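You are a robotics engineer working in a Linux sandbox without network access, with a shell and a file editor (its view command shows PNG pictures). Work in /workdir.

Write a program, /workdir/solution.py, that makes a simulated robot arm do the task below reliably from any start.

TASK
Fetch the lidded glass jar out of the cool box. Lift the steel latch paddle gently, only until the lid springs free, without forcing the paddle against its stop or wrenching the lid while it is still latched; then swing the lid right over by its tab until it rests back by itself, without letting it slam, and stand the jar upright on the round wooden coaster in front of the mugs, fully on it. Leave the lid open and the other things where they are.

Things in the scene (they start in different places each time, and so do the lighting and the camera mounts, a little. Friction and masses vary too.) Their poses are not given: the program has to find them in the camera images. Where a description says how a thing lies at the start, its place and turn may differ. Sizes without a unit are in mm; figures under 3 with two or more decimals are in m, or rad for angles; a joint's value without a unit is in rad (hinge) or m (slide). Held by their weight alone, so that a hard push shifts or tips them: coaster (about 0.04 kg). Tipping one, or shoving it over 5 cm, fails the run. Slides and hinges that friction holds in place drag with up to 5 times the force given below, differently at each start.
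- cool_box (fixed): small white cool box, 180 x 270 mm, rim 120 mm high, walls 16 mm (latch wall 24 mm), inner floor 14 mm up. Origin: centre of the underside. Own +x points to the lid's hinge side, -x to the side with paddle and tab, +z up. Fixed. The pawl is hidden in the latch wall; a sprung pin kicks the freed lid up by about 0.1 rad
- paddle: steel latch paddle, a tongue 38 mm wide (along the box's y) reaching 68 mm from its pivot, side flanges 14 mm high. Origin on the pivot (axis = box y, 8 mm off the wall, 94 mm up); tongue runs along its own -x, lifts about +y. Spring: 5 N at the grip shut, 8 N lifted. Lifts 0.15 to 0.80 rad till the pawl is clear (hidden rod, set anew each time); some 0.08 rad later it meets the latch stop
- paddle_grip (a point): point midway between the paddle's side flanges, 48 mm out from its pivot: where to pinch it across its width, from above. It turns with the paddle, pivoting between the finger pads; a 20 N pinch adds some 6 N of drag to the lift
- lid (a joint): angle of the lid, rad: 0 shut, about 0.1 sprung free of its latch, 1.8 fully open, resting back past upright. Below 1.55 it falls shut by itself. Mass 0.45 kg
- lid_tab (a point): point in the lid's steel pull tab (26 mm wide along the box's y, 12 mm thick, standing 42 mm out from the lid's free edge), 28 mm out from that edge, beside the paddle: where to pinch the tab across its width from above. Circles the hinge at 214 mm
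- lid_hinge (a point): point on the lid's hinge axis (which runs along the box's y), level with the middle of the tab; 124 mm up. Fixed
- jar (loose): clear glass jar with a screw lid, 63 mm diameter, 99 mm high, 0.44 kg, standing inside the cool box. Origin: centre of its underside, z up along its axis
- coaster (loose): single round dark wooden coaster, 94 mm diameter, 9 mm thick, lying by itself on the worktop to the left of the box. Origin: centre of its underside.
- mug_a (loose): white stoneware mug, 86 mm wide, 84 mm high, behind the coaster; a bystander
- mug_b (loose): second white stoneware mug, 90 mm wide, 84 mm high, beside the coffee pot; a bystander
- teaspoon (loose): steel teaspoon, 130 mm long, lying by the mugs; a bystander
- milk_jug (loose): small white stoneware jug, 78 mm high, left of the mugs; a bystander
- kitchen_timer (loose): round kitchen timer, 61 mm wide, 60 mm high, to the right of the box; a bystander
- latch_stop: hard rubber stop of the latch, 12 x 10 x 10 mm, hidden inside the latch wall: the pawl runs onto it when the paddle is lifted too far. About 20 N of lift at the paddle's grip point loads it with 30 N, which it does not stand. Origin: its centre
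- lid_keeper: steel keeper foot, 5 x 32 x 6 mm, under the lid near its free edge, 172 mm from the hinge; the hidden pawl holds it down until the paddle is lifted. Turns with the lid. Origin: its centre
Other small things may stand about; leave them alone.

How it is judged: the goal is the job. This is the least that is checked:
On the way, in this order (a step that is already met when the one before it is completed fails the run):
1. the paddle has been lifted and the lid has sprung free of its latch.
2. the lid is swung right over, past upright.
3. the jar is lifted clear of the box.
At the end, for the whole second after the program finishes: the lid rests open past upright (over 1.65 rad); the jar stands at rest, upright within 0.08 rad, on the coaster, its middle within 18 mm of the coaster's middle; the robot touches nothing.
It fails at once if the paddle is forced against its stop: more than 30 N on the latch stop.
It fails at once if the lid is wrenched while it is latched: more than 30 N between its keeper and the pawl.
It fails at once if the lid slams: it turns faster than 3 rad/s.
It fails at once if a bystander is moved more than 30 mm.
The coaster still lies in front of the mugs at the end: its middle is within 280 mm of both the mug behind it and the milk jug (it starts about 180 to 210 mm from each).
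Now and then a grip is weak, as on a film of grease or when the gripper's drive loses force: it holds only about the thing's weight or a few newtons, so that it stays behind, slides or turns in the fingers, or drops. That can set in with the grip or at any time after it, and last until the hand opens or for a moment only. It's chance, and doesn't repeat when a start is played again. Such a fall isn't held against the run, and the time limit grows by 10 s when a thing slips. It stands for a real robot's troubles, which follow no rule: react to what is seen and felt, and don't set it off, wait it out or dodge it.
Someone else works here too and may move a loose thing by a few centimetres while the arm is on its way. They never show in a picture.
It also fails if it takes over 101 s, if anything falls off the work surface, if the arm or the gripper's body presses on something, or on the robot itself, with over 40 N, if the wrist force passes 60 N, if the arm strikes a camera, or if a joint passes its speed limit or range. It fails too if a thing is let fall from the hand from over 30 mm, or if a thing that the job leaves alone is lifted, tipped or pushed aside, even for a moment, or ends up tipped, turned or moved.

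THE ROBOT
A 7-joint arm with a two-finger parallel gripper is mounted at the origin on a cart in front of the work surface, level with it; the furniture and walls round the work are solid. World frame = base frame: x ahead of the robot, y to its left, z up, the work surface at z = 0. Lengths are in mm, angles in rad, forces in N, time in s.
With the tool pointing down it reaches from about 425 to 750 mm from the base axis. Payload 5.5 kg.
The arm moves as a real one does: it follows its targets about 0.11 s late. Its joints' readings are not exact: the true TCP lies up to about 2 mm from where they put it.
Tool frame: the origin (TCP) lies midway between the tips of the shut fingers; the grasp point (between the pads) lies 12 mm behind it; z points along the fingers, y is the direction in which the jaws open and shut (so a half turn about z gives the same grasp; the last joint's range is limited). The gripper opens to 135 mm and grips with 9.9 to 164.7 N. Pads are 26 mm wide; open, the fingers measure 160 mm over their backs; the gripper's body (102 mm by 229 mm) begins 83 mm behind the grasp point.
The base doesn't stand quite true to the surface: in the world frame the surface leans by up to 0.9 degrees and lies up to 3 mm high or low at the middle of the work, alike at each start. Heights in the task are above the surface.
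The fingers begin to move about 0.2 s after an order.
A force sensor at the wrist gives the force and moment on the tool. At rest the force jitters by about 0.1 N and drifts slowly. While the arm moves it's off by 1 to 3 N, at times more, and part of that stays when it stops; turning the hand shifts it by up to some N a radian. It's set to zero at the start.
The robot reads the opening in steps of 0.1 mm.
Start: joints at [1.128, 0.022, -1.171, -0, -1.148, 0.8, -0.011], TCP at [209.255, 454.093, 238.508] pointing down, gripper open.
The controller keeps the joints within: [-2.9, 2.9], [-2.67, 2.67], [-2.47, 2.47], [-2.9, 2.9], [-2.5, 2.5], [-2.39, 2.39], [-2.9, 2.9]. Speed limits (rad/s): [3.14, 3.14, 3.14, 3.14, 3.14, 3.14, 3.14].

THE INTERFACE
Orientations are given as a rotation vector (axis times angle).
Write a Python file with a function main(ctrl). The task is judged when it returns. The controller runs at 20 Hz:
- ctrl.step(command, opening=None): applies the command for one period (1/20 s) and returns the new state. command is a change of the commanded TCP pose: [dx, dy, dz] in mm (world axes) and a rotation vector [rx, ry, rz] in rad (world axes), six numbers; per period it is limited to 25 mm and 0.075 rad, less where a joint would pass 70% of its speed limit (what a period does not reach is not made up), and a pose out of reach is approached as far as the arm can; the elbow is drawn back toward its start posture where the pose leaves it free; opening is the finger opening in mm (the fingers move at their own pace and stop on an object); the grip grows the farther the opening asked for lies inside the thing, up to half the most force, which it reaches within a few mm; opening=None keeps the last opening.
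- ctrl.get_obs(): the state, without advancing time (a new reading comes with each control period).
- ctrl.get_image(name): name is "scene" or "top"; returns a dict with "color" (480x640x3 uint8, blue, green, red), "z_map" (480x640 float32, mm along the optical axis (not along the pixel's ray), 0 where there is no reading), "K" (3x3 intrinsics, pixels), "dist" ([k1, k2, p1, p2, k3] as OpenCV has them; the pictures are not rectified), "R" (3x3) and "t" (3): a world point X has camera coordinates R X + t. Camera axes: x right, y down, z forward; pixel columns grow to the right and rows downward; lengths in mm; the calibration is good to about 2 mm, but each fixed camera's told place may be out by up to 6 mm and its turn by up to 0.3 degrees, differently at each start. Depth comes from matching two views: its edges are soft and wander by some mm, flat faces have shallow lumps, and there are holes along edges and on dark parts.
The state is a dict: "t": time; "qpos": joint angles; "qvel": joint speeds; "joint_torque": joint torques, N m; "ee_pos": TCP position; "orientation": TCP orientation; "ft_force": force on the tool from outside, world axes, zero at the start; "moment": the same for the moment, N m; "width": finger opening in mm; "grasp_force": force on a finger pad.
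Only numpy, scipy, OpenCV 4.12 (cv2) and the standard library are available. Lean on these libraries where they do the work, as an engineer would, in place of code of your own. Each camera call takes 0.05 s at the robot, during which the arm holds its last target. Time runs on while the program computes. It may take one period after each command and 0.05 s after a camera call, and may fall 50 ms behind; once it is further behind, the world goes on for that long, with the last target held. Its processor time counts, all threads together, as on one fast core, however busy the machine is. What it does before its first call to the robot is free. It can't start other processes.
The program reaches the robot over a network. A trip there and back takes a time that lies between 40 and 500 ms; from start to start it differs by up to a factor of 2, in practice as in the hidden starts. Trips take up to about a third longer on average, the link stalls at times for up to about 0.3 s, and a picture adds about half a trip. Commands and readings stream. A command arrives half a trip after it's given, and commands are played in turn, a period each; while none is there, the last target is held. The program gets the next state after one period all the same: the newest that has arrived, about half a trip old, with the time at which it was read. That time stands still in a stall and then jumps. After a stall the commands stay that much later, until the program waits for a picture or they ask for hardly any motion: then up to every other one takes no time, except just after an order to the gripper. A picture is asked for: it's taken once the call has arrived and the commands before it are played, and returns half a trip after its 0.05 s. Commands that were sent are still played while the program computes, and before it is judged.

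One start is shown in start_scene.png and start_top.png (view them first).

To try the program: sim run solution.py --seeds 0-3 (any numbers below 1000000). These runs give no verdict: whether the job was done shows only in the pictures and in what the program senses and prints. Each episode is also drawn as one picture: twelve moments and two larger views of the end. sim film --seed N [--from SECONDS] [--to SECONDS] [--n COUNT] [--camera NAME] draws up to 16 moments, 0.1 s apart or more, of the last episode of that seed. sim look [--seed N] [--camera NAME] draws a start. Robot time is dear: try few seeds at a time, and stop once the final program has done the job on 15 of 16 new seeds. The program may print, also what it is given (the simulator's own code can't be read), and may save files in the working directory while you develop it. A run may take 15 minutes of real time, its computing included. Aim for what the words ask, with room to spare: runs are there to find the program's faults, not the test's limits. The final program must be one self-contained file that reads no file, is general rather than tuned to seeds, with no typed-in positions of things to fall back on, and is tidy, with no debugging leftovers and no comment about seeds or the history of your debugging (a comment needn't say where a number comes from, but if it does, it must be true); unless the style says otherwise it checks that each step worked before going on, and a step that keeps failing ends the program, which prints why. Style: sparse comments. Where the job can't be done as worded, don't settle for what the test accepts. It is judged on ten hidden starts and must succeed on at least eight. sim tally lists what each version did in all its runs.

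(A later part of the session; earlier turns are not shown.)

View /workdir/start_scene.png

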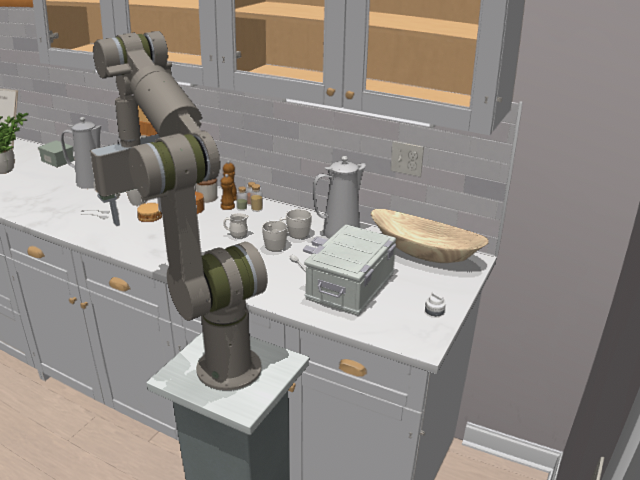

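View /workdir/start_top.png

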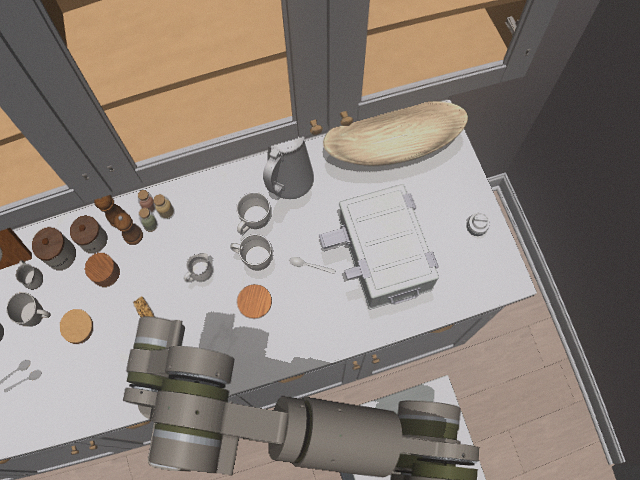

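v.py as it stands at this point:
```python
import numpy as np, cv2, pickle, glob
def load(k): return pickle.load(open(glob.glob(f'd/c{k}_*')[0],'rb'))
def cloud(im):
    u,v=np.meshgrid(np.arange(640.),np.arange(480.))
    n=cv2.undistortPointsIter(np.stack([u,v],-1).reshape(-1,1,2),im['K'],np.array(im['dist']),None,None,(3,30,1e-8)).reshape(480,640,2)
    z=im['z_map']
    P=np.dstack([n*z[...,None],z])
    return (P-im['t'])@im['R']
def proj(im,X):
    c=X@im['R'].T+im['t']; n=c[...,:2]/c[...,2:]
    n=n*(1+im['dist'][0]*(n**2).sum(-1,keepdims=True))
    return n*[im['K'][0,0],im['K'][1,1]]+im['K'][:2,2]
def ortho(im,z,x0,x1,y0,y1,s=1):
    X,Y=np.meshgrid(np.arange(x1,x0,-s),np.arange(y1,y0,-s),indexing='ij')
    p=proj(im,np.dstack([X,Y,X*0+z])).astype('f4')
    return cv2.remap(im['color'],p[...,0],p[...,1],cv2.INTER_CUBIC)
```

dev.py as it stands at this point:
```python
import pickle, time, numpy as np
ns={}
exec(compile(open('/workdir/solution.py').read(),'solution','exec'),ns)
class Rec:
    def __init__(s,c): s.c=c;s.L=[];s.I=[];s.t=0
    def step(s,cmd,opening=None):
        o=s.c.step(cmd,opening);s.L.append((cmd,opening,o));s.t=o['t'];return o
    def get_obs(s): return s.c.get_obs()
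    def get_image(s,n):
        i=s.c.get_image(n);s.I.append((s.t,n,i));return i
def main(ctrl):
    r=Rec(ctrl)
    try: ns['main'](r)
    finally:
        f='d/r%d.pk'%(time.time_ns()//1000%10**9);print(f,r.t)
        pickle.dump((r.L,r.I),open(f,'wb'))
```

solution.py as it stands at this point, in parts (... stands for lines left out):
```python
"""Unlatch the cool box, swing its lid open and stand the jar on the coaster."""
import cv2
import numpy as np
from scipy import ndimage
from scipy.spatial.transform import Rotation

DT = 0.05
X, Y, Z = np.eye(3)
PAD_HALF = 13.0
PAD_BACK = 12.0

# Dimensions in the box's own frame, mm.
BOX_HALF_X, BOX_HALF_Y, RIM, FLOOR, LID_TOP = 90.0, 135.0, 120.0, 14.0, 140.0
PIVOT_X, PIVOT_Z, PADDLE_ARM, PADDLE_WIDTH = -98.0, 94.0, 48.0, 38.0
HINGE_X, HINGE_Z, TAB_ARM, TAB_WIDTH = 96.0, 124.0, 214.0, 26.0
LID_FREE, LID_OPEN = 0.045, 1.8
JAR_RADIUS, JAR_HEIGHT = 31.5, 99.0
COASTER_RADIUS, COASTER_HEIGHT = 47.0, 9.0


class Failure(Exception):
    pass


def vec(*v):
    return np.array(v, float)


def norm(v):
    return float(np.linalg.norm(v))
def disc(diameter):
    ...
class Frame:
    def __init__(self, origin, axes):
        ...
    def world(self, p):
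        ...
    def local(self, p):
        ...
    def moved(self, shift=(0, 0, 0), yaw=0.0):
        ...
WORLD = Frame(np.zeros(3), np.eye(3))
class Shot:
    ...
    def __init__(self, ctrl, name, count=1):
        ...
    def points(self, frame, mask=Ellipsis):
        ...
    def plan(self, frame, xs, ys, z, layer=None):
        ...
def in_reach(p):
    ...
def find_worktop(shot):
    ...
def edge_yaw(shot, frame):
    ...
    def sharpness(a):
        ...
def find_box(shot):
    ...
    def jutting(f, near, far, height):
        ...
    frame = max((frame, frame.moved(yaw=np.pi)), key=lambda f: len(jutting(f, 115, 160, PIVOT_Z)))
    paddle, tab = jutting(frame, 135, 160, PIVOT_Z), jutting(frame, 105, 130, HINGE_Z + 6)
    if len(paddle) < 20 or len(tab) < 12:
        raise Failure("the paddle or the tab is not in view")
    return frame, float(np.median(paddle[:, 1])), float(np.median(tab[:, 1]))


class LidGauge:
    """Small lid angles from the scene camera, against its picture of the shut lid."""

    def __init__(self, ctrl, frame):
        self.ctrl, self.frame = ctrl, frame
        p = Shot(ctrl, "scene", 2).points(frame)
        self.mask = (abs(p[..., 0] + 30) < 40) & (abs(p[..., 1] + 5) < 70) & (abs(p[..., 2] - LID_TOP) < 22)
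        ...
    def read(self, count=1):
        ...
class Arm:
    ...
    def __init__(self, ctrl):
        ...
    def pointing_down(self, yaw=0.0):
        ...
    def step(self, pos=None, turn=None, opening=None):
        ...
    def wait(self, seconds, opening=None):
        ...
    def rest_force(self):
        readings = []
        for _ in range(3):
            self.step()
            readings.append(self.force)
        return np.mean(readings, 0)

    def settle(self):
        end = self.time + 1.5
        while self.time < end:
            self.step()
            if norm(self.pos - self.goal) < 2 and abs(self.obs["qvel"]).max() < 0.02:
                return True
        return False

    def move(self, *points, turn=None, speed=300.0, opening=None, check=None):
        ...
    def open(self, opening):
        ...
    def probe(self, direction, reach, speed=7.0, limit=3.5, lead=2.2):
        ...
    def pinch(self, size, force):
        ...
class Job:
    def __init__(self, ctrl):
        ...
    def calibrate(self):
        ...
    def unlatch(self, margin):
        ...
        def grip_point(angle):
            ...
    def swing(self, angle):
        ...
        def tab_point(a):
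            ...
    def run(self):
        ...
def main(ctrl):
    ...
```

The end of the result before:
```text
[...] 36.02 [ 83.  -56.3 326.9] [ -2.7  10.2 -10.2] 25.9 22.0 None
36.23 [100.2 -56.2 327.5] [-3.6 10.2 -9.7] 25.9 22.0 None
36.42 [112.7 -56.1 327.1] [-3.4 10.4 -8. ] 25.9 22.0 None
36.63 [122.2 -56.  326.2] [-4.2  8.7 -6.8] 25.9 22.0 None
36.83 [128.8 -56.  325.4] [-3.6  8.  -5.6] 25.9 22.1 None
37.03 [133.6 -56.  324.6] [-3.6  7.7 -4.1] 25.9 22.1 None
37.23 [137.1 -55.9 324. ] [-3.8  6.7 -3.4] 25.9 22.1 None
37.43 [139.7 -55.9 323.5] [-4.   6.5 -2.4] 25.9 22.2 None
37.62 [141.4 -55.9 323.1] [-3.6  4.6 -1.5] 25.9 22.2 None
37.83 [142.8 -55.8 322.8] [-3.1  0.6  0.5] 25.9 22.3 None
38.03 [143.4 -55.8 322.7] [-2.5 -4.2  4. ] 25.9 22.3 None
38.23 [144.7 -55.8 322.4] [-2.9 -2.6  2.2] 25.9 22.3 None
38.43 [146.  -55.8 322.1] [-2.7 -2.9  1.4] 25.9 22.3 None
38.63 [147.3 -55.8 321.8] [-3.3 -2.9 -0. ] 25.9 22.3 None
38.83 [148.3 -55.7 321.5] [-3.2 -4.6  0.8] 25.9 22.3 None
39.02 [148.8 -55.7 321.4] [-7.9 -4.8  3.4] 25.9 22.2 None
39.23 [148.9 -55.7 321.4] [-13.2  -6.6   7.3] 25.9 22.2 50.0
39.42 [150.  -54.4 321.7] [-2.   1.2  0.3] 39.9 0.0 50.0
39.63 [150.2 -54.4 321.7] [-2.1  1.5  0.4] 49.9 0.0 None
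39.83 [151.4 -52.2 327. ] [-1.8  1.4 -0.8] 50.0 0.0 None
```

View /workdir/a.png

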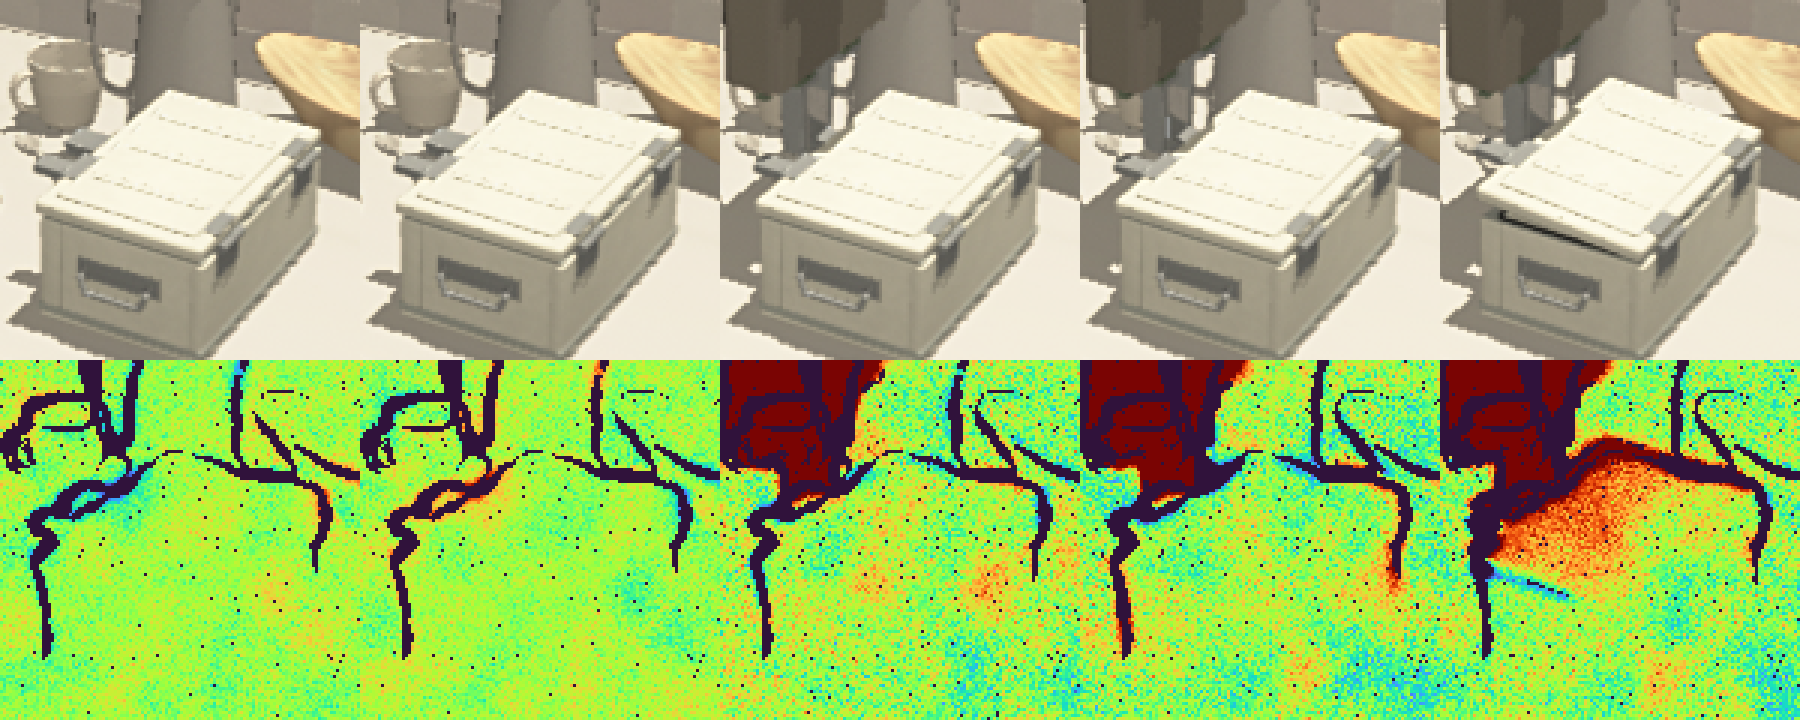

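```bash
cd /workdir; cat > t2.py <<'E'
from solution import *
import pickle,sys
L,I=pickle.load(open('d/r669118489.pk','rb'))
class C:
    def __init__(s,ims): s.i=list(ims)
    def get_image(s,n): return s.i.pop(0)
f,py,ty=find_box(Shot(C([i[2] for i in I]),'top',2))
np.set_printoptions(precision=2,suppress=True,linewidth=220)
T=np.array([209.08,453.79,237.96])
for i,(c,op,o) in enumerate(L):
    T=T+c[:3]
    if 16.8<o['t']<18.2 or 18.7<o['t']<27 and i%2==0: print('%.2f'%o['t'],f.local(T),f.local(o['ee_pos'])-f.local(T),o['ft_force']@f.axes,o['moment']@f.axes,'%.1f %.1f'%(o['width'],o['grasp_force']),np.round(o['qpos']*1000-L[350][2]['qpos']*1000,1))
E
python3 t2.py
```

```text
16.82 [-139.38   54.29   82.76] [-0.63  0.38  0.5 ] [-1.71  1.04 -0.1 ] [-0.01  0.01  0.02] 47.3 0.0 [  1.1 -10.5 -11.1   0.   -4.1  -4.    0.9]
16.87 [-139.38   54.29   82.76] [-0.64  0.38  0.51] [-1.78  1.27 -0.07] [-0.01  0.01  0.01] 46.7 0.0 [  1.1 -10.5 -11.1   0.   -4.1  -4.    0.9]
16.92 [-139.38   54.29   82.76] [-0.64  0.49  0.51] [-1.8   3.15 -0.53] [0.41 0.01 0.03] 46.3 0.9 [  1.1 -10.5 -11.1   0.   -4.1  -4.2   0.9]
16.98 [-139.38   54.29   82.76] [-0.66  0.8   0.52] [-0.83  4.14 -1.43] [ 0.69 -0.19 -0.  ] 45.6 1.4 [  1.1 -10.5 -11.1   0.   -4.1  -4.9   0.9]
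17.02 [-139.38   54.88   82.76] [-0.69  0.47  0.54] [-0.13  5.4  -2.12] [ 0.98 -0.36  0.01] 45.1 2.1 [  1.1 -10.5 -11.1  -0.   -4.   -5.5   0.9]
17.07 [-139.38   56.19   82.76] [-0.7  -0.59  0.54] [ 0.68  6.92 -3.15] [ 1.29 -0.52  0.02] 44.4 2.8 [  1.1 -10.5 -11.1  -0.   -4.   -6.1   0.9]
17.12 [-139.38   57.5    82.76] [-0.73 -1.65  0.54] [ 0.96  8.03 -3.64] [ 1.57 -0.68  0.02] 43.8 3.4 [  1.1 -10.5 -11.1  -0.   -3.9  -6.6   0.9]
17.18 [-139.38   58.1    82.76] [-0.75 -2.02  0.54] [ 1.46  9.69 -4.17] [ 1.94 -0.81  0.01] 43.3 4.3 [  1.1 -10.5 -11.1  -0.1  -3.9  -7.1   0.9]
17.23 [-139.38   58.1    82.76] [-0.76 -1.83  0.1 ] [ 0.97 12.15 11.56] [ 2.89 -0.83  0.04] 42.9 5.5 [  1.1  -9.5 -10.9  -0.1  -3.7  -7.6   0.9]
17.27 [-139.38   58.1    82.76] [-0.83 -1.56 -0.37] [-0.17 10.84  9.89] [ 2.5  -0.46  0.07] 42.5 4.7 [  1.1  -7.9 -10.1  -0.   -3.5  -7.8   0.8]
17.32 [-139.38   58.1    82.76] [-0.88 -1.57 -1.27] [-1.96  2.08  1.01] [0.04 0.03 0.01] 42.9 0.0 [ 1.1 -5.1 -8.8  0.  -3.5 -7.5  0.7]
17.37 [-139.38   58.1    82.76] [-0.85 -1.99 -2.63] [-1.79  1.45 -1.41] [-0.05  0.02  0.  ] 44.9 0.0 [ 1.1 -2.3 -8.5  0.  -3.5 -7.5  0.1]
17.43 [-139.38   58.1    82.76] [-0.87 -1.74 -2.97] [-1.9   1.33 -0.76] [-0.03  0.02  0.01] 45.8 0.0 [ 1.1 -0.7 -7.4  0.  -3.5 -7.5  0.1]
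17.48 [-139.38   58.1    82.76] [-0.94 -1.15 -2.58] [-2.11  1.75 -0.07] [-0.01  0.01  0.01] 46.0 0.0 [ 1.1 -0.2 -6.   0.  -3.5 -7.5  0.1]
17.52 [-139.38   58.1    82.76] [-0.95 -1.05 -1.99] [-1.89  1.67  0.12] [-0.01  0.01  0.02] 46.0 0.0 [ 1.1 -0.1 -4.7  0.  -3.4 -6.2  0.1]
17.57 [-139.38   58.1    82.76] [-0.96 -1.   -1.52] [-2.03  1.22  0.04] [-0.03  0.01  0.01] 46.2 0.0 [ 1.1 -0.  -3.8  0.  -2.9 -4.4  0.1]
17.62 [-139.38   58.1    82.76] [-0.79 -0.54 -0.92] [-2.18  1.36  0.13] [0.01 0.   0.02] 46.2 0.0 [ 0.7 -0.  -2.7  0.  -2.  -3.1  0.1]
17.68 [-139.38   58.1    82.76] [-0.66 -0.23 -0.54] [-1.98  1.32  0.01] [0.02 0.02 0.02] 46.2 0.0 [ 0.4 -0.  -2.   0.  -1.6 -2.4  0.1]
17.73 [-139.38   58.1    82.76] [-0.59 -0.08 -0.24] [-2.56  1.48 -0.09] [0.   0.01 0.01] 46.2 0.0 [ 0.3 -0.  -1.4  0.  -1.4 -1.8  0.1]
17.77 [-139.38   58.1    82.76] [-0.53 -0.01 -0.03] [-2.32  1.37 -0.05] [-0.    0.03  0.02] 46.2 0.0 [ 0.1 -0.  -1.   0.  -1.3 -1.2  0.1]
17.82 [-139.38   58.1    82.76] [-0.5   0.05  0.12] [-2.46  1.46 -0.07] [-0.01  0.02  0.01] 46.2 0.0 [ 0.1 -0.  -0.7  0.  -1.2 -0.9  0.1]
17.88 [-139.38   58.1    82.76] [-0.49  0.09  0.24] [-2.2   1.48  0.  ] [0. 0. 0.] 46.2 0.0 [ 0.1 -0.  -0.5  0.  -1.1 -0.6  0.1]
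17.93 [-139.38   58.1    82.76] [-0.48  0.12  0.33] [-2.34  1.44  0.05] [0.   0.01 0.01] 46.2 0.0 [ 0.  -0.  -0.4  0.  -1.  -0.3  0.1]
17.98 [-139.38   58.1    82.76] [-0.49  0.15  0.4 ] [-2.33  1.37  0.07] [0.   0.02 0.  ] 44.7 0.0 [ 0.  -0.  -0.2  0.  -0.9 -0.1  0.1]
18.02 [-139.38   58.1    82.76] [-0.48  0.16  0.45] [-2.4   1.47 -0.02] [0.01 0.01 0.01] 40.3 0.0 [ 0.  -0.  -0.1  0.  -0.9 -0.   0.1]
18.07 [-139.38   58.1    82.76] [-0.5   0.37  0.51] [-2.48  5.73 -2.05] [0.92 0.02 0.05] 38.8 1.9 [ 0.   0.  -0.1  0.  -0.6 -0.1  0. ]
18.12 [-139.38   58.13   82.76] [-0.52  0.65  0.56] [-0.85  4.13 -3.7 ] [ 0.5  -0.26  0.09] 38.1 10.0 [ 0.  0. -0.  0. -0. -0.  0.]
18.18 [-139.38   58.15   82.76] [-0.53  0.64  0.57] [-0.67  4.1  -3.82] [ 0.52 -0.27  0.15] 38.1 16.7 [ 0.  0. -0.  0.  0. -0.  0.]
18.77 [-139.33   58.31   84.92] [-0.57  0.46 -1.57] [-0.68  3.35 -4.47] [ 0.42 -0.28  0.09] 38.1 23.8 [ 0.   1.1  1.2  0.  -0.   1.  -0.7]
19.09 [-139.29   58.31   85.64] [-0.64  0.47 -1.22] [ -1.79   5.31 -14.11] [0.34 0.52 0.22] 38.1 23.8 [ 0.   1.1  3.4  0.1 -0.   3.6 -0.7]
19.18 [-139.18   58.31   87.07] [-0.75  0.47 -2.5 ] [ -1.82   4.75 -14.59] [0.24 0.54 0.23] 38.1 23.7 [ 0.   1.2  3.8  0.1 -0.   4.  -0.8]
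19.46 [-139.18   58.31   87.07] [-0.77  0.51 -0.66] [ -3.56   7.33 -15.35] [0.56 0.93 0.51] 37.9 23.2 [ 0.   1.2  7.7  0.1 -1.9  6.4 -0.9]
19.56 [-139.03   58.31   88.5 ] [-0.93  0.52 -2.05] [ -3.49   7.09 -15.4 ] [0.52 0.97 0.52] 37.9 23.2 [ 0.   1.2  7.8  0.1 -2.   6.4 -0.9]
19.66 [-138.94   58.31   89.22] [-1.    0.52 -2.39] [ -3.52   7.2  -14.61] [0.74 0.92 0.55] 37.9 23.2 [ 0.   1.2  8.6  0.1 -2.5  6.8 -0.9]
19.93 [-138.84   58.31   89.93] [-1.09  0.51 -1.77] [ -2.53   7.18 -15.48] [0.69 0.72 0.56] 37.9 23.2 [ 0.   1.2 11.4  0.1 -3.2  9.3 -0.9]
20.02 [-138.6    58.31   91.35] [-1.31  0.51 -3.13] [ -2.46   6.77 -16.05] [0.59 0.7  0.56] 37.9 23.1 [ 0.   1.2 11.5  0.1 -3.3  9.3 -0.9]
20.30 [-138.6    58.31   91.35] [-1.28  0.49 -1.58] [ -0.45   7.95 -16.28] [0.89 0.19 0.63] 38.1 23.3 [ 0.   1.2 14.8  0.  -4.3 12.  -0.9]
20.39 [-138.32   58.31   92.76] [-1.55  0.5  -3.  ] [ -0.4    8.2  -15.93] [0.89 0.21 0.63] 38.1 23.3 [ 0.   1.2 14.8  0.  -4.3 12.  -0.9]
20.50 [-138.17   58.31   93.47] [-1.65  0.51 -3.49] [ -4.76   6.82 -14.7 ] [0.67 1.18 0.6 ] 38.1 23.3 [-0.2  1.2 15.2  0.1 -4.4 12.4 -0.9]
20.77 [-138.     58.31   94.17] [-1.66  0.49 -2.74] [ -5.72   7.67 -15.13] [0.83 1.54 0.63] 37.9 23.2 [-0.5  1.2 18.3  0.1 -5.4 14.9 -1.8]
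20.87 [-137.64   58.31   95.56] [-2.02  0.48 -4.14] [ -5.54   7.79 -15.08] [0.83 1.55 0.63] 37.9 23.2 [-0.5  1.2 18.3  0.1 -5.4 14.9 -1.8]
21.14 [-137.64   58.31   95.56] [-1.8   0.48 -2.49] [ -8.32   7.71 -14.76] [0.83 2.17 0.62] 37.9 23.0 [-0.9  1.2 21.7  0.2 -6.6 17.7 -3. ]
21.25 [-137.23   58.31   96.94] [-2.2   0.47 -3.87] [ -8.42   8.02 -14.8 ] [0.86 2.18 0.62] 37.9 23.0 [-0.9  1.2 21.7  0.2 -6.6 17.7 -3. ]
21.34 [-137.02   58.31   97.63] [-2.4   0.48 -4.35] [ -7.37   7.09 -14.07] [0.74 1.86 0.57] 37.9 22.8 [-0.9  1.1 22.2  0.2 -6.8 18.  -3.2]
21.62 [-136.79   58.31   98.31] [-2.35  0.47 -3.57] [-11.26   7.23 -13.49] [0.84 2.73 0.61] 37.9 22.9 [-1.5  1.1 25.2  0.3 -7.7 20.6 -4.1]
21.72 [-136.3    58.31   99.67] [-2.84  0.48 -4.86] [-10.69   6.99 -14.04] [0.72 2.65 0.61] 37.9 22.8 [-1.5  1.1 25.4  0.3 -7.8 20.7 -4. ]
21.98 [-136.3    58.31   99.67] [-2.49  0.48 -3.34] [-14.71   7.07 -13.47] [0.83 3.6  0.62] 37.9 22.6 [-2.2  1.1 28.6  0.3 -8.8 23.4 -5.4]
22.07 [-135.77   58.31  101.01] [-3.01  0.46 -4.69] [-14.66   7.16 -13.38] [0.84 3.6  0.61] 37.9 22.6 [-2.2  1.2 28.6  0.3 -8.8 23.4 -5.5]
22.18 [-135.49   58.31  101.67] [-3.22  0.46 -5.03] [-15.56   7.49 -13.87] [0.99 3.71 0.67] 37.9 22.6 [-2.3  1.  29.1  0.3 -9.1 23.7 -5.8]
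22.44 [-135.21   58.31  102.33] [-2.94  0.49 -3.52] [-16.07   6.69 -12.24] [0.72 3.92 0.63] 37.9 22.3 [ -3.3  -0.6  31.9   0.4 -10.1  26.5  -6.9]
22.54 [-134.6    58.31  103.64] [-3.54  0.49 -4.83] [-16.24   6.57 -12.12] [0.72 3.92 0.62] 37.9 22.3 [ -3.3  -0.6  31.8   0.4 -10.1  26.5  -6.9]
22.82 [-134.6    58.31  103.64] [-2.88  0.49 -2.7 ] [-17.74   6.06 -10.58] [0.59 4.27 0.59] 37.9 22.1 [ -4.5  -1.6  35.1   0.4 -11.4  29.5  -8.4]
22.93 [-133.95   58.31  104.92] [-3.52  0.5  -3.97] [-17.8    6.21 -10.79] [0.62 4.31 0.6 ] 37.9 22.1 [ -4.5  -1.6  35.1   0.4 -11.4  29.5  -8.4]
23.02 [-133.62   58.31  105.56] [-3.82  0.51 -4.5 ] [-18.31   4.76 -10.39] [0.32 4.28 0.54] 37.9 22.1 [ -4.6  -1.6  35.4   0.4 -11.5  29.7  -8.4]
23.29 [-133.27   58.31  106.19] [-3.45  0.51 -3.18] [-19.99   5.77  -9.91] [0.51 4.82 0.62] 37.9 21.8 [ -5.9  -2.7  38.3   0.4 -12.6  32.4 -10.3]
23.38 [-132.55   58.31  107.44] [-4.18  0.51 -4.43] [-20.12   5.75  -9.89] [0.5  4.82 0.62] 37.9 21.8 [ -5.9  -2.7  38.3   0.5 -12.6  32.4 -10.3]
23.66 [-132.55   58.31  107.44] [-3.32  0.51 -2.39] [-21.35   4.76  -7.99] [0.37 5.16 0.58] 37.9 21.6 [ -7.5  -3.7  41.4   0.5 -13.8  35.3 -12.1]
23.76 [-133.37   58.31  106.01] [-2.48  0.52 -0.95] [-21.93   4.9   -8.14] [0.39 5.2  0.6 ] 37.9 21.6 [ -7.5  -3.7  41.4   0.5 -13.8  35.3 -12.1]
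23.85 [-134.86   58.31  103.08] [-0.99  0.51  1.98] [-21.74   4.96  -8.19] [0.39 5.21 0.61] 37.9 21.6 [ -7.5  -3.7  41.4   0.5 -13.8  35.3 -12.1]
23.95 [-136.15   58.31  100.05] [0.3  0.52 5.01] [-22.11   4.95  -8.21] [0.4  5.21 0.61] 37.9 21.6 [ -7.5  -3.8  41.4   0.5 -13.8  35.3 -12.1]
24.06 [-137.23   58.31   96.94] [1.38 0.51 8.11] [-21.96   4.83  -8.13] [0.39 5.22 0.61] 37.9 21.6 [ -7.5  -3.8  41.4   0.5 -13.8  35.3 -12.1]
24.16 [-138.1    58.31   93.77] [ 1.97  0.49 10.35] [-22.88   6.51   3.49] [1.41 4.95 0.53] 37.9 22.6 [ -7.   -3.8  39.4   0.5 -13.6  33.1  -9.8]
24.26 [-138.74   58.31   90.54] [ 2.16  0.55 11.84] [-19.19   3.84   7.74] [1.18 3.79 0.3 ] 37.9 22.7 [ -6.1  -3.8  35.8   0.4 -12.7  29.7  -7.3]
24.36 [-139.16   58.31   87.28] [ 2.11  0.57 12.87] [-17.07   3.1    6.44] [1.09 3.34 0.3 ] 37.9 22.8 [ -5.3  -3.8  31.1   0.3 -11.3  25.7  -5.8]
24.45 [-139.29   58.31   85.64] [ 1.85  0.58 12.21] [-16.12   2.75   5.97] [1.   3.07 0.33] 37.9 22.8 [-4.6 -3.8 26.3  0.3 -9.9 21.6 -4.9]
24.56 [-139.29   58.31   85.64] [1.54 0.6  9.53] [-15.83   2.49   4.33] [0.9  2.95 0.36] 37.9 22.8 [-4.  -3.8 20.7  0.3 -8.3 16.9 -4.3]
24.66 [-139.29   58.31   85.64] [1.47 0.6  8.63] [-15.81   2.84   4.26] [0.89 2.96 0.37] 37.9 22.8 [-3.9 -3.8 18.9  0.3 -7.7 15.3 -4.1]
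24.75 [-139.29   58.31   85.64] [1.46 0.6  8.53] [-16.08   2.77   4.6 ] [0.88 2.98 0.38] 37.9 22.8 [-3.9 -3.8 18.6  0.3 -7.6 15.1 -4.1]
24.85 [-139.29   58.31   85.64] [1.45 0.6  8.52] [-15.82   2.93   4.84] [0.86 2.97 0.37] 37.9 22.8 [-3.9 -3.8 18.6  0.3 -7.6 15.1 -4.1]
24.96 [-139.29   58.31   85.64] [1.45 0.6  8.52] [-16.13   2.84   5.04] [0.85 2.98 0.38] 37.9 22.8 [-3.9 -3.8 18.6  0.3 -7.6 15.1 -4.1]
25.05 [-139.29   58.31   85.64] [1.46 0.61 8.52] [-15.92   2.56   4.74] [0.86 2.97 0.37] 37.9 22.8 [-3.9 -3.8 18.6  0.3 -7.6 15.1 -4.1]
25.15 [-139.29   58.31   85.64] [1.46 0.6  8.51] [-15.85   2.54   4.86] [0.84 2.98 0.36] 37.9 22.8 [-3.9 -3.8 18.6  0.3 -7.6 15.1 -4.1]
25.26 [-139.29   58.31   85.64] [1.46 0.6  8.51] [-15.87   2.68   4.89] [0.85 2.98 0.38] 37.9 22.8 [-3.9 -3.8 18.6  0.3 -7.6 15.1 -4.1]
25.36 [-139.29   58.31   85.64] [1.46 0.61 8.51] [-16.03   2.57   4.79] [0.84 2.98 0.38] 37.9 22.8 [-3.9 -3.8 18.6  0.3 -7.6 15.1 -4.1]
25.46 [-139.29   58.31   85.64] [1.46 0.6  8.5 ] [-15.9    2.53   4.85] [0.84 2.97 0.37] 37.9 22.8 [-3.9 -3.8 18.6  0.3 -7.6 15.1 -4.1]
25.55 [-139.29   58.31   85.64] [1.46 0.6  8.51] [-15.96   2.56   4.61] [0.84 2.98 0.38] 37.9 22.8 [-3.9 -3.8 18.6  0.3 -7.6 15.1 -4.1]
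25.66 [-139.29   58.31   85.64] [1.45 0.6  8.51] [-15.95   2.46   4.91] [0.84 2.98 0.37] 37.9 22.8 [-3.9 -3.8 18.6  0.3 -7.6 15.1 -4.1]
25.76 [-139.29   58.31   85.64] [1.46 0.61 8.51] [-15.87   2.52   5.03] [0.84 2.98 0.37] 37.9 22.8 [-3.9 -3.8 18.6  0.3 -7.6 15.1 -4.1]
25.86 [-139.29   58.31   85.64] [1.46 0.6  8.51] [-16.     2.47   4.8 ] [0.84 2.98 0.37] 37.9 22.8 [-3.9 -3.8 18.6  0.3 -7.6 15.1 -4.1]
25.95 [-139.29   58.31   85.64] [1.46 0.61 8.51] [-16.15   2.58   5.11] [0.82 2.98 0.37] 37.9 22.8 [-3.9 -3.8 18.6  0.3 -7.6 15.1 -4.1]
26.06 [-139.29   58.31   85.64] [1.46 0.61 8.51] [-16.     2.77   4.87] [0.84 2.97 0.37] 37.9 22.8 [-3.9 -3.8 18.6  0.3 -7.6 15.1 -4.1]
26.16 [-139.29   58.31   85.64] [1.46 0.6  8.51] [-15.93   2.61   4.88] [0.83 2.98 0.37] 37.9 22.8 [-3.9 -3.8 18.6  0.3 -7.6 15.1 -4.1]
26.25 [-139.29   58.31   85.64] [1.7  0.12 8.1 ] [-3.16  1.39  0.2 ] [-0.08  0.13  0.02] 43.6 0.0 [-4.  -3.8 17.8  0.1 -7.7 15.2 -2.7]
26.35 [-139.29   58.31   85.64] [ 1.86 -0.99  6.5 ] [-1.25  1.29  0.62] [-0.07 -0.05  0.02] 52.6 0.0 [-4.  -3.7 14.7  0.  -7.8 14.1 -2. ]
26.46 [-139.82   58.31   89.08] [ 2.06 -0.26  0.47] [-1.9   1.7  -0.08] [0.02 0.01 0.01] 53.8 0.0 [-3.6 -2.2 11.   0.  -5.7  9.6 -1.3]
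26.55 [-141.08   58.31   97.3 ] [ 2.58 -0.31 -8.73] [-1.4   1.52 -0.32] [0.   0.   0.02] 54.0 0.0 [-2.3 -1.4  9.6  0.  -5.   8.5 -0.8]
26.66 [-142.59   58.31  107.1 ] [  2.65  -0.22 -18.24] [-1.57  0.59 -1.81] [-0.14 -0.01  0.02] 54.0 0.0 [ 0.3 -1.4 10.3  0.  -5.1  8.5  0.9]
26.76 [-143.85   58.31  115.31] [  1.9    1.92 -19.86] [-1.79  2.06 -0.06] [0.07 0.02 0.  ] 54.0 0.0 [ 3.4 -1.4 23.4  0.  -5.3 18.3  3.3]
26.86 [-144.38   58.31  118.76] [  0.89   0.61 -14.33] [-2.07  1.19  0.53] [-0.02  0.02  0.01] 54.0 0.0 [  6.6  -1.4  42.2   0.  -11.   36.    6. ]
26.95 [-144.38   58.31  118.76] [-0.18  0.02 -7.09] [-2.51  1.25  0.8 ] [-0.01  0.03  0.01] 54.0 0.0 [  8.7  -2.7  55.9   0.  -15.3  48.2   7.9]
```

```bash
cd /workdir; python3 - <<'E'
s=open('solution.py').read()
a=s.index('class LidGauge');b=s.index('class Arm')
s=s[:a]+'''def jar_top(points):
    """The middle of the jar's lid among points at about its height, or None."""
    xy = points[:, :2]
    if len(xy) < 80:
        return None
    tree = cKDTree(xy)
    centre = xy[::4][np.argmax(tree.query_ball_point(xy[::4], JAR_RADIUS, return_length=True))]
    for _ in range(6):
        near = xy[tree.query_ball_point(centre, JAR_RADIUS + 5)]
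        centre = near.mean(0)
    spread = np.sqrt(np.linalg.eigvalsh(np.cov(near.T)))
    return centre.astype(float) if len(near) > 80 and spread[0] > 9.5 else None


def inside_box(p):
    return (p[..., 0] > -56) & (p[..., 0] < 64) & (abs(p[..., 1]) < 108)


def jar_in_box(p):
    return jar_top(p[inside_box(p) & (abs(p[..., 2] - FLOOR - JAR_HEIGHT) < 13)])


def lid_is_open(p):
    out, up = HINGE_X - p[..., 0], p[..., 2] - HINGE_Z
    lid = (abs(p[..., 1]) < 120) & (abs(np.hypot(out, up) - 130) < 45) & (up > 0)
    return np.count_nonzero(abs(np.arctan2(up[lid], out[lid]) - LID_OPEN) < 0.15) > 150


def find_coaster(shot, frame):
    """The flat wooden disc of the coaster's size nearest to the box, or None."""
    cell = 2.0
    xs, ys = np.arange(-760, -100, cell), np.arange(-380, 300, cell)
    blue, _, red = cv2.split(shot.plan(frame, xs, ys, COASTER_HEIGHT - 3))
    height = shot.plan(frame, xs, ys, COASTER_HEIGHT - 3, np.ascontiguousarray(shot.points(frame)[..., 2]))
    warmth = (red - blue) / (red + blue + 10)
    wood = (warmth > np.median(warmth[abs(height) < 10]) + 0.18) & ~(abs(height) > 45)
    wood = cv2.morphologyEx(wood.astype(np.uint8), cv2.MORPH_OPEN, disc(3))
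    found = []
    for outline in cv2.findContours(wood, cv2.RETR_EXTERNAL, cv2.CHAIN_APPROX_NONE)[0]:
        (col, row), radius = cv2.minEnclosingCircle(outline)
        if abs(radius * cell - COASTER_RADIUS) > 6 or cv2.contourArea(cv2.convexHull(outline)) < 1.9 * radius ** 2:
            continue
        rim = outline[:, 0]
        if np.nanpercentile(height[rim[:, 1], rim[:, 0]], 30) < 20:
            found.append(vec(xs[0] + row * cell, ys[0] + col * cell))
    return min(found, key=norm, default=None)


class SideView:
    """The scene camera, which still sees the box when the arm hides it from above."""

    def __init__(self, ctrl, frame):
        self.ctrl = ctrl
        shot = Shot(ctrl, "scene", 3)
        p = shot.points(frame)
        p = p[(abs(p[..., 0]) < 115) & (abs(p[..., 1]) < 160) & (abs(p[..., 2] - LID_TOP) < 22)]
        if len(p) < 500:
            raise Failure("the scene camera does not see the lid")
        top = np.median(p[:, 2])
        middle = np.percentile(p[abs(p[:, 2] - top) < 7, :2], [8, 92], axis=0).mean(0)
        self.frame = frame.moved((*middle, top - LID_TOP))
        p = shot.points(self.frame)
        self.mask = (abs(p[..., 0] + 20) < 60) & (abs(p[..., 1] - 15) < 110) & (abs(p[..., 2] - LID_TOP) < 12)
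        self.shut = p[self.mask][:, 2]

    def points(self, count=1, mask=Ellipsis):
        return Shot(self.ctrl, "scene", count).points(self.frame, mask)

    def lid_angle(self, count=1):
        """Small lid angles, from the rise over the picture of the shut lid."""
        p = self.points(count, self.mask)
        angles = (p[:, 2] - self.shut) / np.maximum(HINGE_X - p[:, 0], 30)
        angles = angles[(angles > -0.1) & (angles < 0.35)]
        if len(angles) < 0.5 * len(p):
            raise Failure("the lid is neither open nor lying on the box")
        return float(np.median(angles))

    def lid_sprung(self):
        angle = self.lid_angle()
        if 0.025 < angle < 0.07:
            angle = self.lid_angle(2)
        return angle > LID_FREE


'''+s[b:]
s=s.replace("from scipy.spatial.transform","from scipy.spatial import cKDTree\nfrom scipy.spatial.transform")
a=s.index('    def settle(');b=s.index('def main(')
s=s[:a]+'''    def settle(self, patience=1.5):
        end = self.time + patience
        while self.time < end:
            self.step()
            if norm(self.pos - self.goal) < 2 and abs(self.obs["qvel"]).max() < 0.03:
                return True
        return False

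    def move(self, *points, turn=None, speed=450.0, opening=None, settle=True, check=None):
        """Go smoothly through the points; False if check() says to stop on the way."""
        route = np.array([self.goal, *points])
        start = self.turn
        swing = np.zeros(3) if turn is None else (turn * start.inv()).as_rotvec()
        legs = np.maximum(np.linalg.norm(np.diff(route, axis=0), axis=1), 1e-6)
        times = np.r_[0, np.cumsum(np.maximum(1.5 * legs / speed, np.sqrt(legs / 220)))]
        times *= max(1, 1.5 * norm(swing) / times[-1])
        count = int(times[-1] / DT) + 1
        for i in range(1, count + 1):
            shares = np.clip((times[-1] * i / count - times[:-1]) / np.diff(times), 0, 1)
            shares = shares ** 2 * (3 - 2 * shares)
            self.step(route[0] + shares @ np.diff(route, axis=0),
                      Rotation.from_rotvec(swing * (shares @ legs) / legs.sum()) * start, opening)
            if check and not check():
                return False
        if settle and not self.settle() and norm(self.pos - self.goal) > 8:
            raise Failure(f"the arm did not get to {np.round(self.target)}")
        return check is None or check()

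    def open(self, opening):
        end = self.time + 2.5
        while self.width < opening - 3:
            self.step(opening=opening)
            if self.time > end:
                raise Failure("the fingers do not open")

    def probe(self, direction, reach, speed=8.0, limit=3.5, lead=2.2):
        """Creep until touching; the place of contact, or None. The capped lead bounds the force."""
        rest = self.rest_force()
        start, origin, done = self.goal, self.pos, 0.0
        while (gone := (self.pos - origin) @ direction) < reach:
            if (rest - self.force) @ direction > limit:
                contact = self.pos
                self.step(start + direction * gone)
                return contact
            if done > gone + 10:
                raise Failure("the arm does not follow its commands")
            done = np.clip(gone + lead, done + DT, done + speed * DT)
            self.step(start + direction * done)
        return None

    def pinch(self, size, force):
        """Close softly on a fixed part, centring on it along y. False if it is not there."""
        rest, opening, end = self.rest_force(), self.width, self.time + 8
        while abs(push := (self.force - rest)[1]) < 2.5 and self.grip < 1.5:
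            if self.width < size - 4 or self.time > end:
                return False
            opening = max(opening - 0.7, self.width - 5)
            self.step(opening=opening)
        gap = max(self.width - size, 0)
        self.move(self.goal + Y * np.sign(push) * gap / 2, opening=self.width + 0.5)
        opening = size - 0.5
        for _ in range(4):
            end = self.time + 0.45
            while self.time < end or (self.width > size + 0.7 and self.time < end + 1):
                self.step(self.goal + Y * np.clip(0.008 * (self.force - rest)[1], -0.2, 0.2), opening=opening)
            if abs(self.grip - force) < 0.3 * force:
                break
            opening = max(opening - np.clip((force - self.grip) / 40, -0.5, 0.5), size - 1)
        return self.grip > 2


class Job:
    """Places are in the box's frame: `seen` as the top camera has it, `arm.frame` as touch corrects it."""

    def __init__(self, ctrl):
        self.ctrl, self.arm = ctrl, Arm(ctrl)
        self.seen, self.paddle_y, self.tab_y = find_box(Shot(ctrl, "top", 2))
        self.side = SideView(ctrl, self.seen)
        self.arm.frame = self.seen
        self.between = (self.paddle_y + self.tab_y) / 2 - 3
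        self.coaster = self.bare = None

    def note(self, text):
        print(f"{self.arm.time:5.1f} s  {text}")

    def calibrate(self):
        """Touch the lid's top and free edge to remove the camera's offset."""
        arm, y = self.arm, self.between
        arm.move(vec(-65, y, 200), vec(-65, y, LID_TOP + 13), turn=arm.pointing_down(), speed=550, opening=0)
        top = arm.probe(-Z, 30)
        if top is None:
            raise Failure("did not feel the lid's top")
        arm.frame = arm.frame.moved(Z * (top[2] - LID_TOP))
        x = -BOX_HALF_X - PAD_HALF - 18
        arm.move(arm.goal + 8 * Z, vec(x, y, LID_TOP + 8), vec(x, y, HINGE_Z))
        edge = arm.probe(X, 38)
        if edge is None:
            raise Failure("did not feel the lid's edge")
        arm.frame = arm.frame.moved(X * (edge[0] + PAD_HALF + BOX_HALF_X + 1))
        arm.move(vec(CLEAR_X, y, HINGE_Z), settle=False)

    def unlatch(self):
        """Lift the paddle in small steps, looking at the lid after each."""
        arm, slack = self.arm, 0.0

        def grip_point(a):
            return vec(PIVOT_X, self.paddle_y, PIVOT_Z - PAD_BACK - 2) + (PADDLE_ARM + slack) * outward(a)

        above = vec(CLEAR_X, self.paddle_y, PIVOT_Z + 24)
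        arm.move(above, opening=PADDLE_WIDTH + 32, settle=False)
        arm.open(PADDLE_WIDTH + 32)
        arm.move(grip_point(0), speed=100)
        rest = arm.rest_force()
        held = arm.pinch(PADDLE_WIDTH, 22)
        if held:
            arm.frame = arm.frame.moved(Y * (arm.goal[1] - self.paddle_y))
        angle, sprung = 0.0, False
        while held and not sprung and angle < 1.1:
            give = np.clip(0.1 * (arm.force - rest) @ outward(angle), -0.8, 0.8)
            for _ in range(3):
                angle, slack = angle + 0.015, slack + give / 3
                arm.step(grip_point(angle))
            arm.step()
            sprung = angle > 0.1 and self.side.lid_sprung()
            arm.step()
            load = (rest - arm.force) @ upward(angle)
            print("DBG  %.3f load %.1f rad %.1f slack %.1f grip %.1f" % (angle, load, (arm.force - rest) @ outward(angle), slack, arm.grip), np.round(arm.pos - arm.goal, 1))
            held = arm.grip > 1 and load < 22
        self.note(f"paddle lifted {angle:.2f} rad, lid {'sprung' if sprung else 'still latched'}")
        if arm.grip > 1:
            for share in np.linspace(1, 0.1, int(angle / 0.05) + 2):
                slack *= 0.9
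                arm.step(grip_point(angle * share))
            arm.settle(0.4)
        arm.open(PADDLE_WIDTH + 14)
        arm.move(vec(CLEAR_X, self.paddle_y, max(above[2], arm.goal[2])), settle=False)

    def swing(self, angle):
        """Take the freed lid over by its tab, yielding to forces across the arc."""
        arm, slack, drift = self.arm, 0.0, 0.0

        def tab_point(a):
            return vec(HINGE_X, self.tab_y + drift, HINGE_Z - PAD_BACK) + (TAB_ARM + slack) * outward(a)

        above = tab_point(angle) + 32 * Z
        arm.move(vec(CLEAR_X, min(arm.goal[1], self.between + 30), above[2]), above, tab_point(angle),
                 opening=TAB_WIDTH + 18)
        rest = arm.rest_force()
        held = arm.pinch(TAB_WIDTH, 26)
        if held:
            error = arm.goal[1] - self.tab_y
            arm.frame = arm.frame.moved(Y * error / 2)
            self.tab_y, self.paddle_y = self.tab_y + error / 2, self.paddle_y - error / 2
            print("DBG offset", self.seen.local(arm.frame.origin), error, arm.grip, arm.time)
        rate, empty = 0.0, 0
        while held and angle < LID_OPEN + 0.08:
            push = arm.force - rest
            now = np.arctan2(arm.pos[2] + PAD_BACK - HINGE_Z, HINGE_X - arm.pos[0])
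            if -push @ upward(now) > (6 if now > 1.7 else 16):
                break
            rate = min(rate + 0.03, 0.55, max(0.04, 2 * (LID_OPEN - 0.02 - angle)))
            angle += rate * DT
            slack += np.clip(0.008 * push @ outward(now), -0.25, 0.25)
            drift += np.clip(0.008 * push[1], -0.25, 0.25)
            arm.step(tab_point(angle))
            empty = empty + 1 if arm.grip < 1 else 0
            held = empty < 4
        self.note(f"lid swung to {angle:.2f} rad" if held else f"lost the tab at {angle:.2f} rad")
        if held and angle < 1.7:
            for a in np.arange(angle, 0.11, -0.02):
                arm.step(tab_point(a))
            arm.settle()
        arm.open(TAB_WIDTH + 20)
        arm.move(arm.goal + 45 * Z, settle=False)

    def view_box(self):
        """Top camera points with the arm swung aside, to the box's left."""
        bearing = np.arctan2(self.seen.origin[1], self.seen.origin[0]) + 0.68
        self.arm.move(self.arm.frame.local(vec(490 * np.cos(bearing), 490 * np.sin(bearing), 250)), speed=550)
        return Shot(self.ctrl, "top", 2).points(self.seen)

    def open_lid(self):
        for _ in range(4):
            if self.side.lid_angle(2) < LID_FREE:
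                self.unlatch()
            angle = self.side.lid_angle(2)
            if angle > LID_FREE:
                self.swing(angle)
                view = self.view_box()
                if lid_is_open(view):
                    return view
        raise Failure("could not get the lid open")

    def look_for_coaster(self, shot):
        found = find_coaster(shot, self.seen)
        print("DBG coaster", found)
        if found is not None:
            self.coaster = found
        elif self.coaster is None:
            raise Failure("no coaster in view")

    def hover_in_box(self, jar):
        """Go over the jar, following it with the scene camera in case it is moved meanwhile."""
        before = jar_in_box(self.side.points())
        for _ in range(3):
            self.arm.move(vec(*jar, RIM + 45), opening=self.jaws(jar, FLOOR))
            shot = Shot(self.ctrl, "top")
            self.look_for_coaster(shot)
            if self.bare is None:
                self.bare = shot.points(self.seen)[..., 2]
            now = jar_in_box(self.side.points())
            print("DBG jar", jar, before, now)
            if before is None or now is None or norm(now - before) < 7:
                break
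            jar, before = jar + now - before, now
        return jar

    @staticmethod
    def jaws(jar, base):
        """As wide an opening as the box's end walls leave room for."""
        room = 2 * (BOX_HALF_Y - 16 - 6 - abs(jar[1])) - 25 if base == FLOOR else np.inf
        if room < 2 * JAR_RADIUS + 6:
            raise Failure("the jar stands too close to the box's wall for the fingers")
        return min(room, 115)

    def holding(self):
        return self.arm.width > JAR_SQUEEZE + 3

    def grasp(self, jar, base):
        arm, top = self.arm, base + JAR_HEIGHT
        arm.open(self.jaws(jar, base))
        arm.move(vec(*jar, top + 5))
        if arm.probe(-Z, 11, speed=15, limit=5, lead=3) is not None:
            return False
        arm.move(vec(*jar, top - JAR_DEPTH), speed=120)
        for opening in np.r_[np.arange(arm.width, 80, -4), np.arange(80, 56, -1.5)]:
            arm.step(opening=opening)
        end = arm.time + 1.2
        while arm.time < end and arm.grip < 60:
            arm.step(opening=JAR_SQUEEZE)
        print("DBG grasp", arm.width, arm.grip, arm.force, arm.time)
        return abs(arm.width - 2 * JAR_RADIUS) < 5

    def sag(self):
        """How far the jar has slid down in the fingers, by the scene camera."""
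        hand, p = self.arm.pos, self.side.points()
        near = (np.hypot(p[..., 0] - hand[0], p[..., 1] - hand[1]) < JAR_RADIUS + 9) & (abs(p[..., 2] - hand[2] + 50) < 70)
        bottom = hand[2] + JAR_DEPTH - JAR_HEIGHT
        return bottom - np.percentile(p[near][:, 2], 5) if np.count_nonzero(near) > 50 else 0.0

    def set_down(self, place, base):
        """Feel the way down, from high enough for a jar that has slid to the fingertips."""
        arm, z = self.arm, base + JAR_HEIGHT - JAR_DEPTH
        if arm.move(vec(*place, min(arm.goal[2], z + JAR_DEPTH)), speed=300, check=self.holding):
            c = arm.probe(-Z, arm.pos[2] - z + 7, speed=14, limit=5.5, lead=3)
            arm.wait(0.25)
            print("DBG down", None if c is None else c[2] - z, arm.force, arm.width, arm.grip, arm.time)

    def let_go(self, jar, base):
        arm = self.arm
        arm.open(min(self.jaws(jar, base), 95))
        arm.move(vec(*arm.goal[:2], max(arm.goal[2], RIM + 45)), settle=False)

    def beside_coaster(self, z):
        return vec(*(self.coaster + 125 * X[:2]), z)

    def carry(self, jar, base):
        """Take the jar from where it stands to the coaster; it may be lost on the way."""
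        arm = self.arm
        if not self.grasp(jar, base):
            self.note("missed the jar")
            return self.let_go(jar, base)
        high = CARRY_HEIGHT + JAR_HEIGHT - JAR_DEPTH
        if base == FLOOR:
            width = arm.width
            firm = arm.move(vec(*jar, high), speed=200, check=lambda: abs(arm.width - width) < 3)
            sag = self.sag() if firm else 99
            print("DBG sag", sag, arm.width, arm.grip, arm.force)
            if sag > 15:
                self.note("the jar slips; standing it back")
                self.set_down(jar, base)
                return self.let_go(jar, base)
            if arm.move(self.beside_coaster(high), speed=350, check=self.holding):
                self.look_for_coaster(Shot(self.ctrl, "top"))
                if self.coaster[0] + 125 > -220:
                    arm.move(vec(self.coaster[0], self.coaster[1], high), settle=False, check=self.holding)
        else:
            near = norm(jar - self.coaster) < 90
            z = COASTER_HEIGHT + JAR_HEIGHT + 5 if near else high
            if arm.move(vec(*jar, z), speed=200, settle=False, check=self.holding):
                arm.move(vec(*self.coaster, z), speed=350, settle=False, check=self.holding)
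        if self.holding():
            self.set_down(self.coaster, COASTER_HEIGHT)
        self.note("jar set down" if self.holding() else "dropped the jar")
        self.let_go(self.coaster, COASTER_HEIGHT)

    def jar_on_worktop(self):
        """Look at the worktop with the arm over the box; the standing jar, or None."""
        self.arm.move(vec(-60, -20, 215), speed=550)
        shot = Shot(self.ctrl, "top", 2)
        self.look_for_coaster(shot)
        p = shot.points(self.seen)
        new = (abs(p[..., 2] - JAR_HEIGHT - 4) < 14) & (p[..., 0] < -BOX_HALF_X - 15) & ~(self.bare > 88)
        return jar_top(p[cv2.morphologyEx(new.astype(np.uint8), cv2.MORPH_OPEN, disc(5)) > 0])

    def run(self):
        self.calibrate()
        jar, base = jar_in_box(self.open_lid()), FLOOR
        for _ in range(4):
            if jar is None:
                raise Failure("no standing jar in view")
            if base == FLOOR:
                jar = self.hover_in_box(jar)
            else:
                self.arm.move(vec(*jar, RIM + 45), opening=self.jaws(jar, base), settle=False)
            self.carry(jar, base)
            jar = None if inside_box(self.arm.goal) and self.arm.goal[2] < RIM + 50 else self.jar_on_worktop()
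            if jar is None:
                jar, base = jar_in_box(self.view_box()), FLOOR
                continue
            off = norm(jar - self.coaster)
            self.note(f"the jar stands {off:.0f} mm from the coaster's middle")
            print("DBG", jar - self.coaster)
            if off < 12:
                return
            base = COASTER_HEIGHT if off < COASTER_RADIUS else 0.0
        raise Failure("could not stand the jar on the coaster")


'''+s[b:]
s=s.replace('''COASTER_HEIGHT = 47.0, 9.0
''','''COASTER_HEIGHT = 47.0, 9.0

CLEAR_X = -151.0       # the fingers pass outside the tab here
JAR_DEPTH = 40.0       # fingertips below the jar's top
JAR_SQUEEZE = 42.0     # opening asked for when holding the jar
CARRY_HEIGHT = 170.0   # the jar's underside as it crosses the box's wall
''').replace('''def disc(''','''def outward(angle):
    """From the pivot along the paddle or the lid, lifted by this angle."""
    return vec(-np.cos(angle), 0, np.sin(angle))


def upward(angle):
    return outward(angle + np.pi / 2)


def disc(''')
open('solution.py','w').write(s)
s=open('dev.py').read()
s=s.replace("pickle.dump((r.L,r.I),open(f,'wb'))","pickle.dump((r.L,r.I[:5]+[i for i in r.I[5:] if i[1]=='top' or i[0]>min([j[0] for j in r.I[5:] if j[1]=='top'])][-24:]),open(f,'wb'))").replace("i[0]>min([j[0] for j in r.I[5:] if j[1]=='top'])","i[0]>min([j[0] for j in r.I[5:] if j[1]=='top'],default=0)")
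open('dev.py','w').write(s)
E
python3 -c "
from solution import *
import v,time,pickle
class C:
    def __init__(s,D): s.D=D;s.k=0
    def get_image(s,n): s.k+=1;return s.D[n][s.k%3]
for k in range(4):
    c=C(v.load(k));sh=Shot(c,'top',2);f,p,tb=find_box(sh);g=SideView(c,f);t=time.time()
    print(f.local(g.frame.origin),len(g.shut),g.lid_angle(),find_coaster(sh,f),time.time()-t,lid_is_open(sh.points(f)))
L,I=pickle.load(open('d/r669118489.pk','rb'))
class C:
    def __init__(s,ims): s.i=list(ims)
    def get_image(s,n): return s.i.pop(0)
ims=[i[2] for i in I];c=C(ims);f,_,_=find_box(Shot(c,'top',2));g=SideView(c,f)
p=Shot(C(ims[-2:]),'top',2).points(f);print(lid_is_open(p),jar_in_box(p),[jar_in_box(Shot(C([ims[k]]),'scene').points(g.frame)) for k in (-3,-4,-7,-8)],find_coaster(Shot(C([ims[-5]]),'top'),f))
"
```

```text
[ 13.18147827 -12.18446289   4.93737793] 1403 -0.004074560012668371 [-285.17648315   10.94116211] 0.024677276611328125 False
[  5.07907715 -23.21195557  -2.28912354] 1416 0.011067118495702744 [-468.40792847 -121.28903198] 0.024020671844482422 False
[  0.32875732 -26.73217285   7.02877808] 1378 -0.007188811432570219 [-349.3031311    29.16635132] 0.023120641708374023 False
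[ 19.42383667 -19.43257324  -0.73065186] 1396 0.0030655546579509974 [-508.25 -196.5 ] 0.02433037757873535 False
True [  3.12460923 -10.51618004] [array([ 3.25460911, -2.92201757]), array([ 3.56924582, -3.46618724]), array([ 2.53918123, -3.97873497]), array([ 3.17076778, -6.69139719])] [-285.125    9.625]
```

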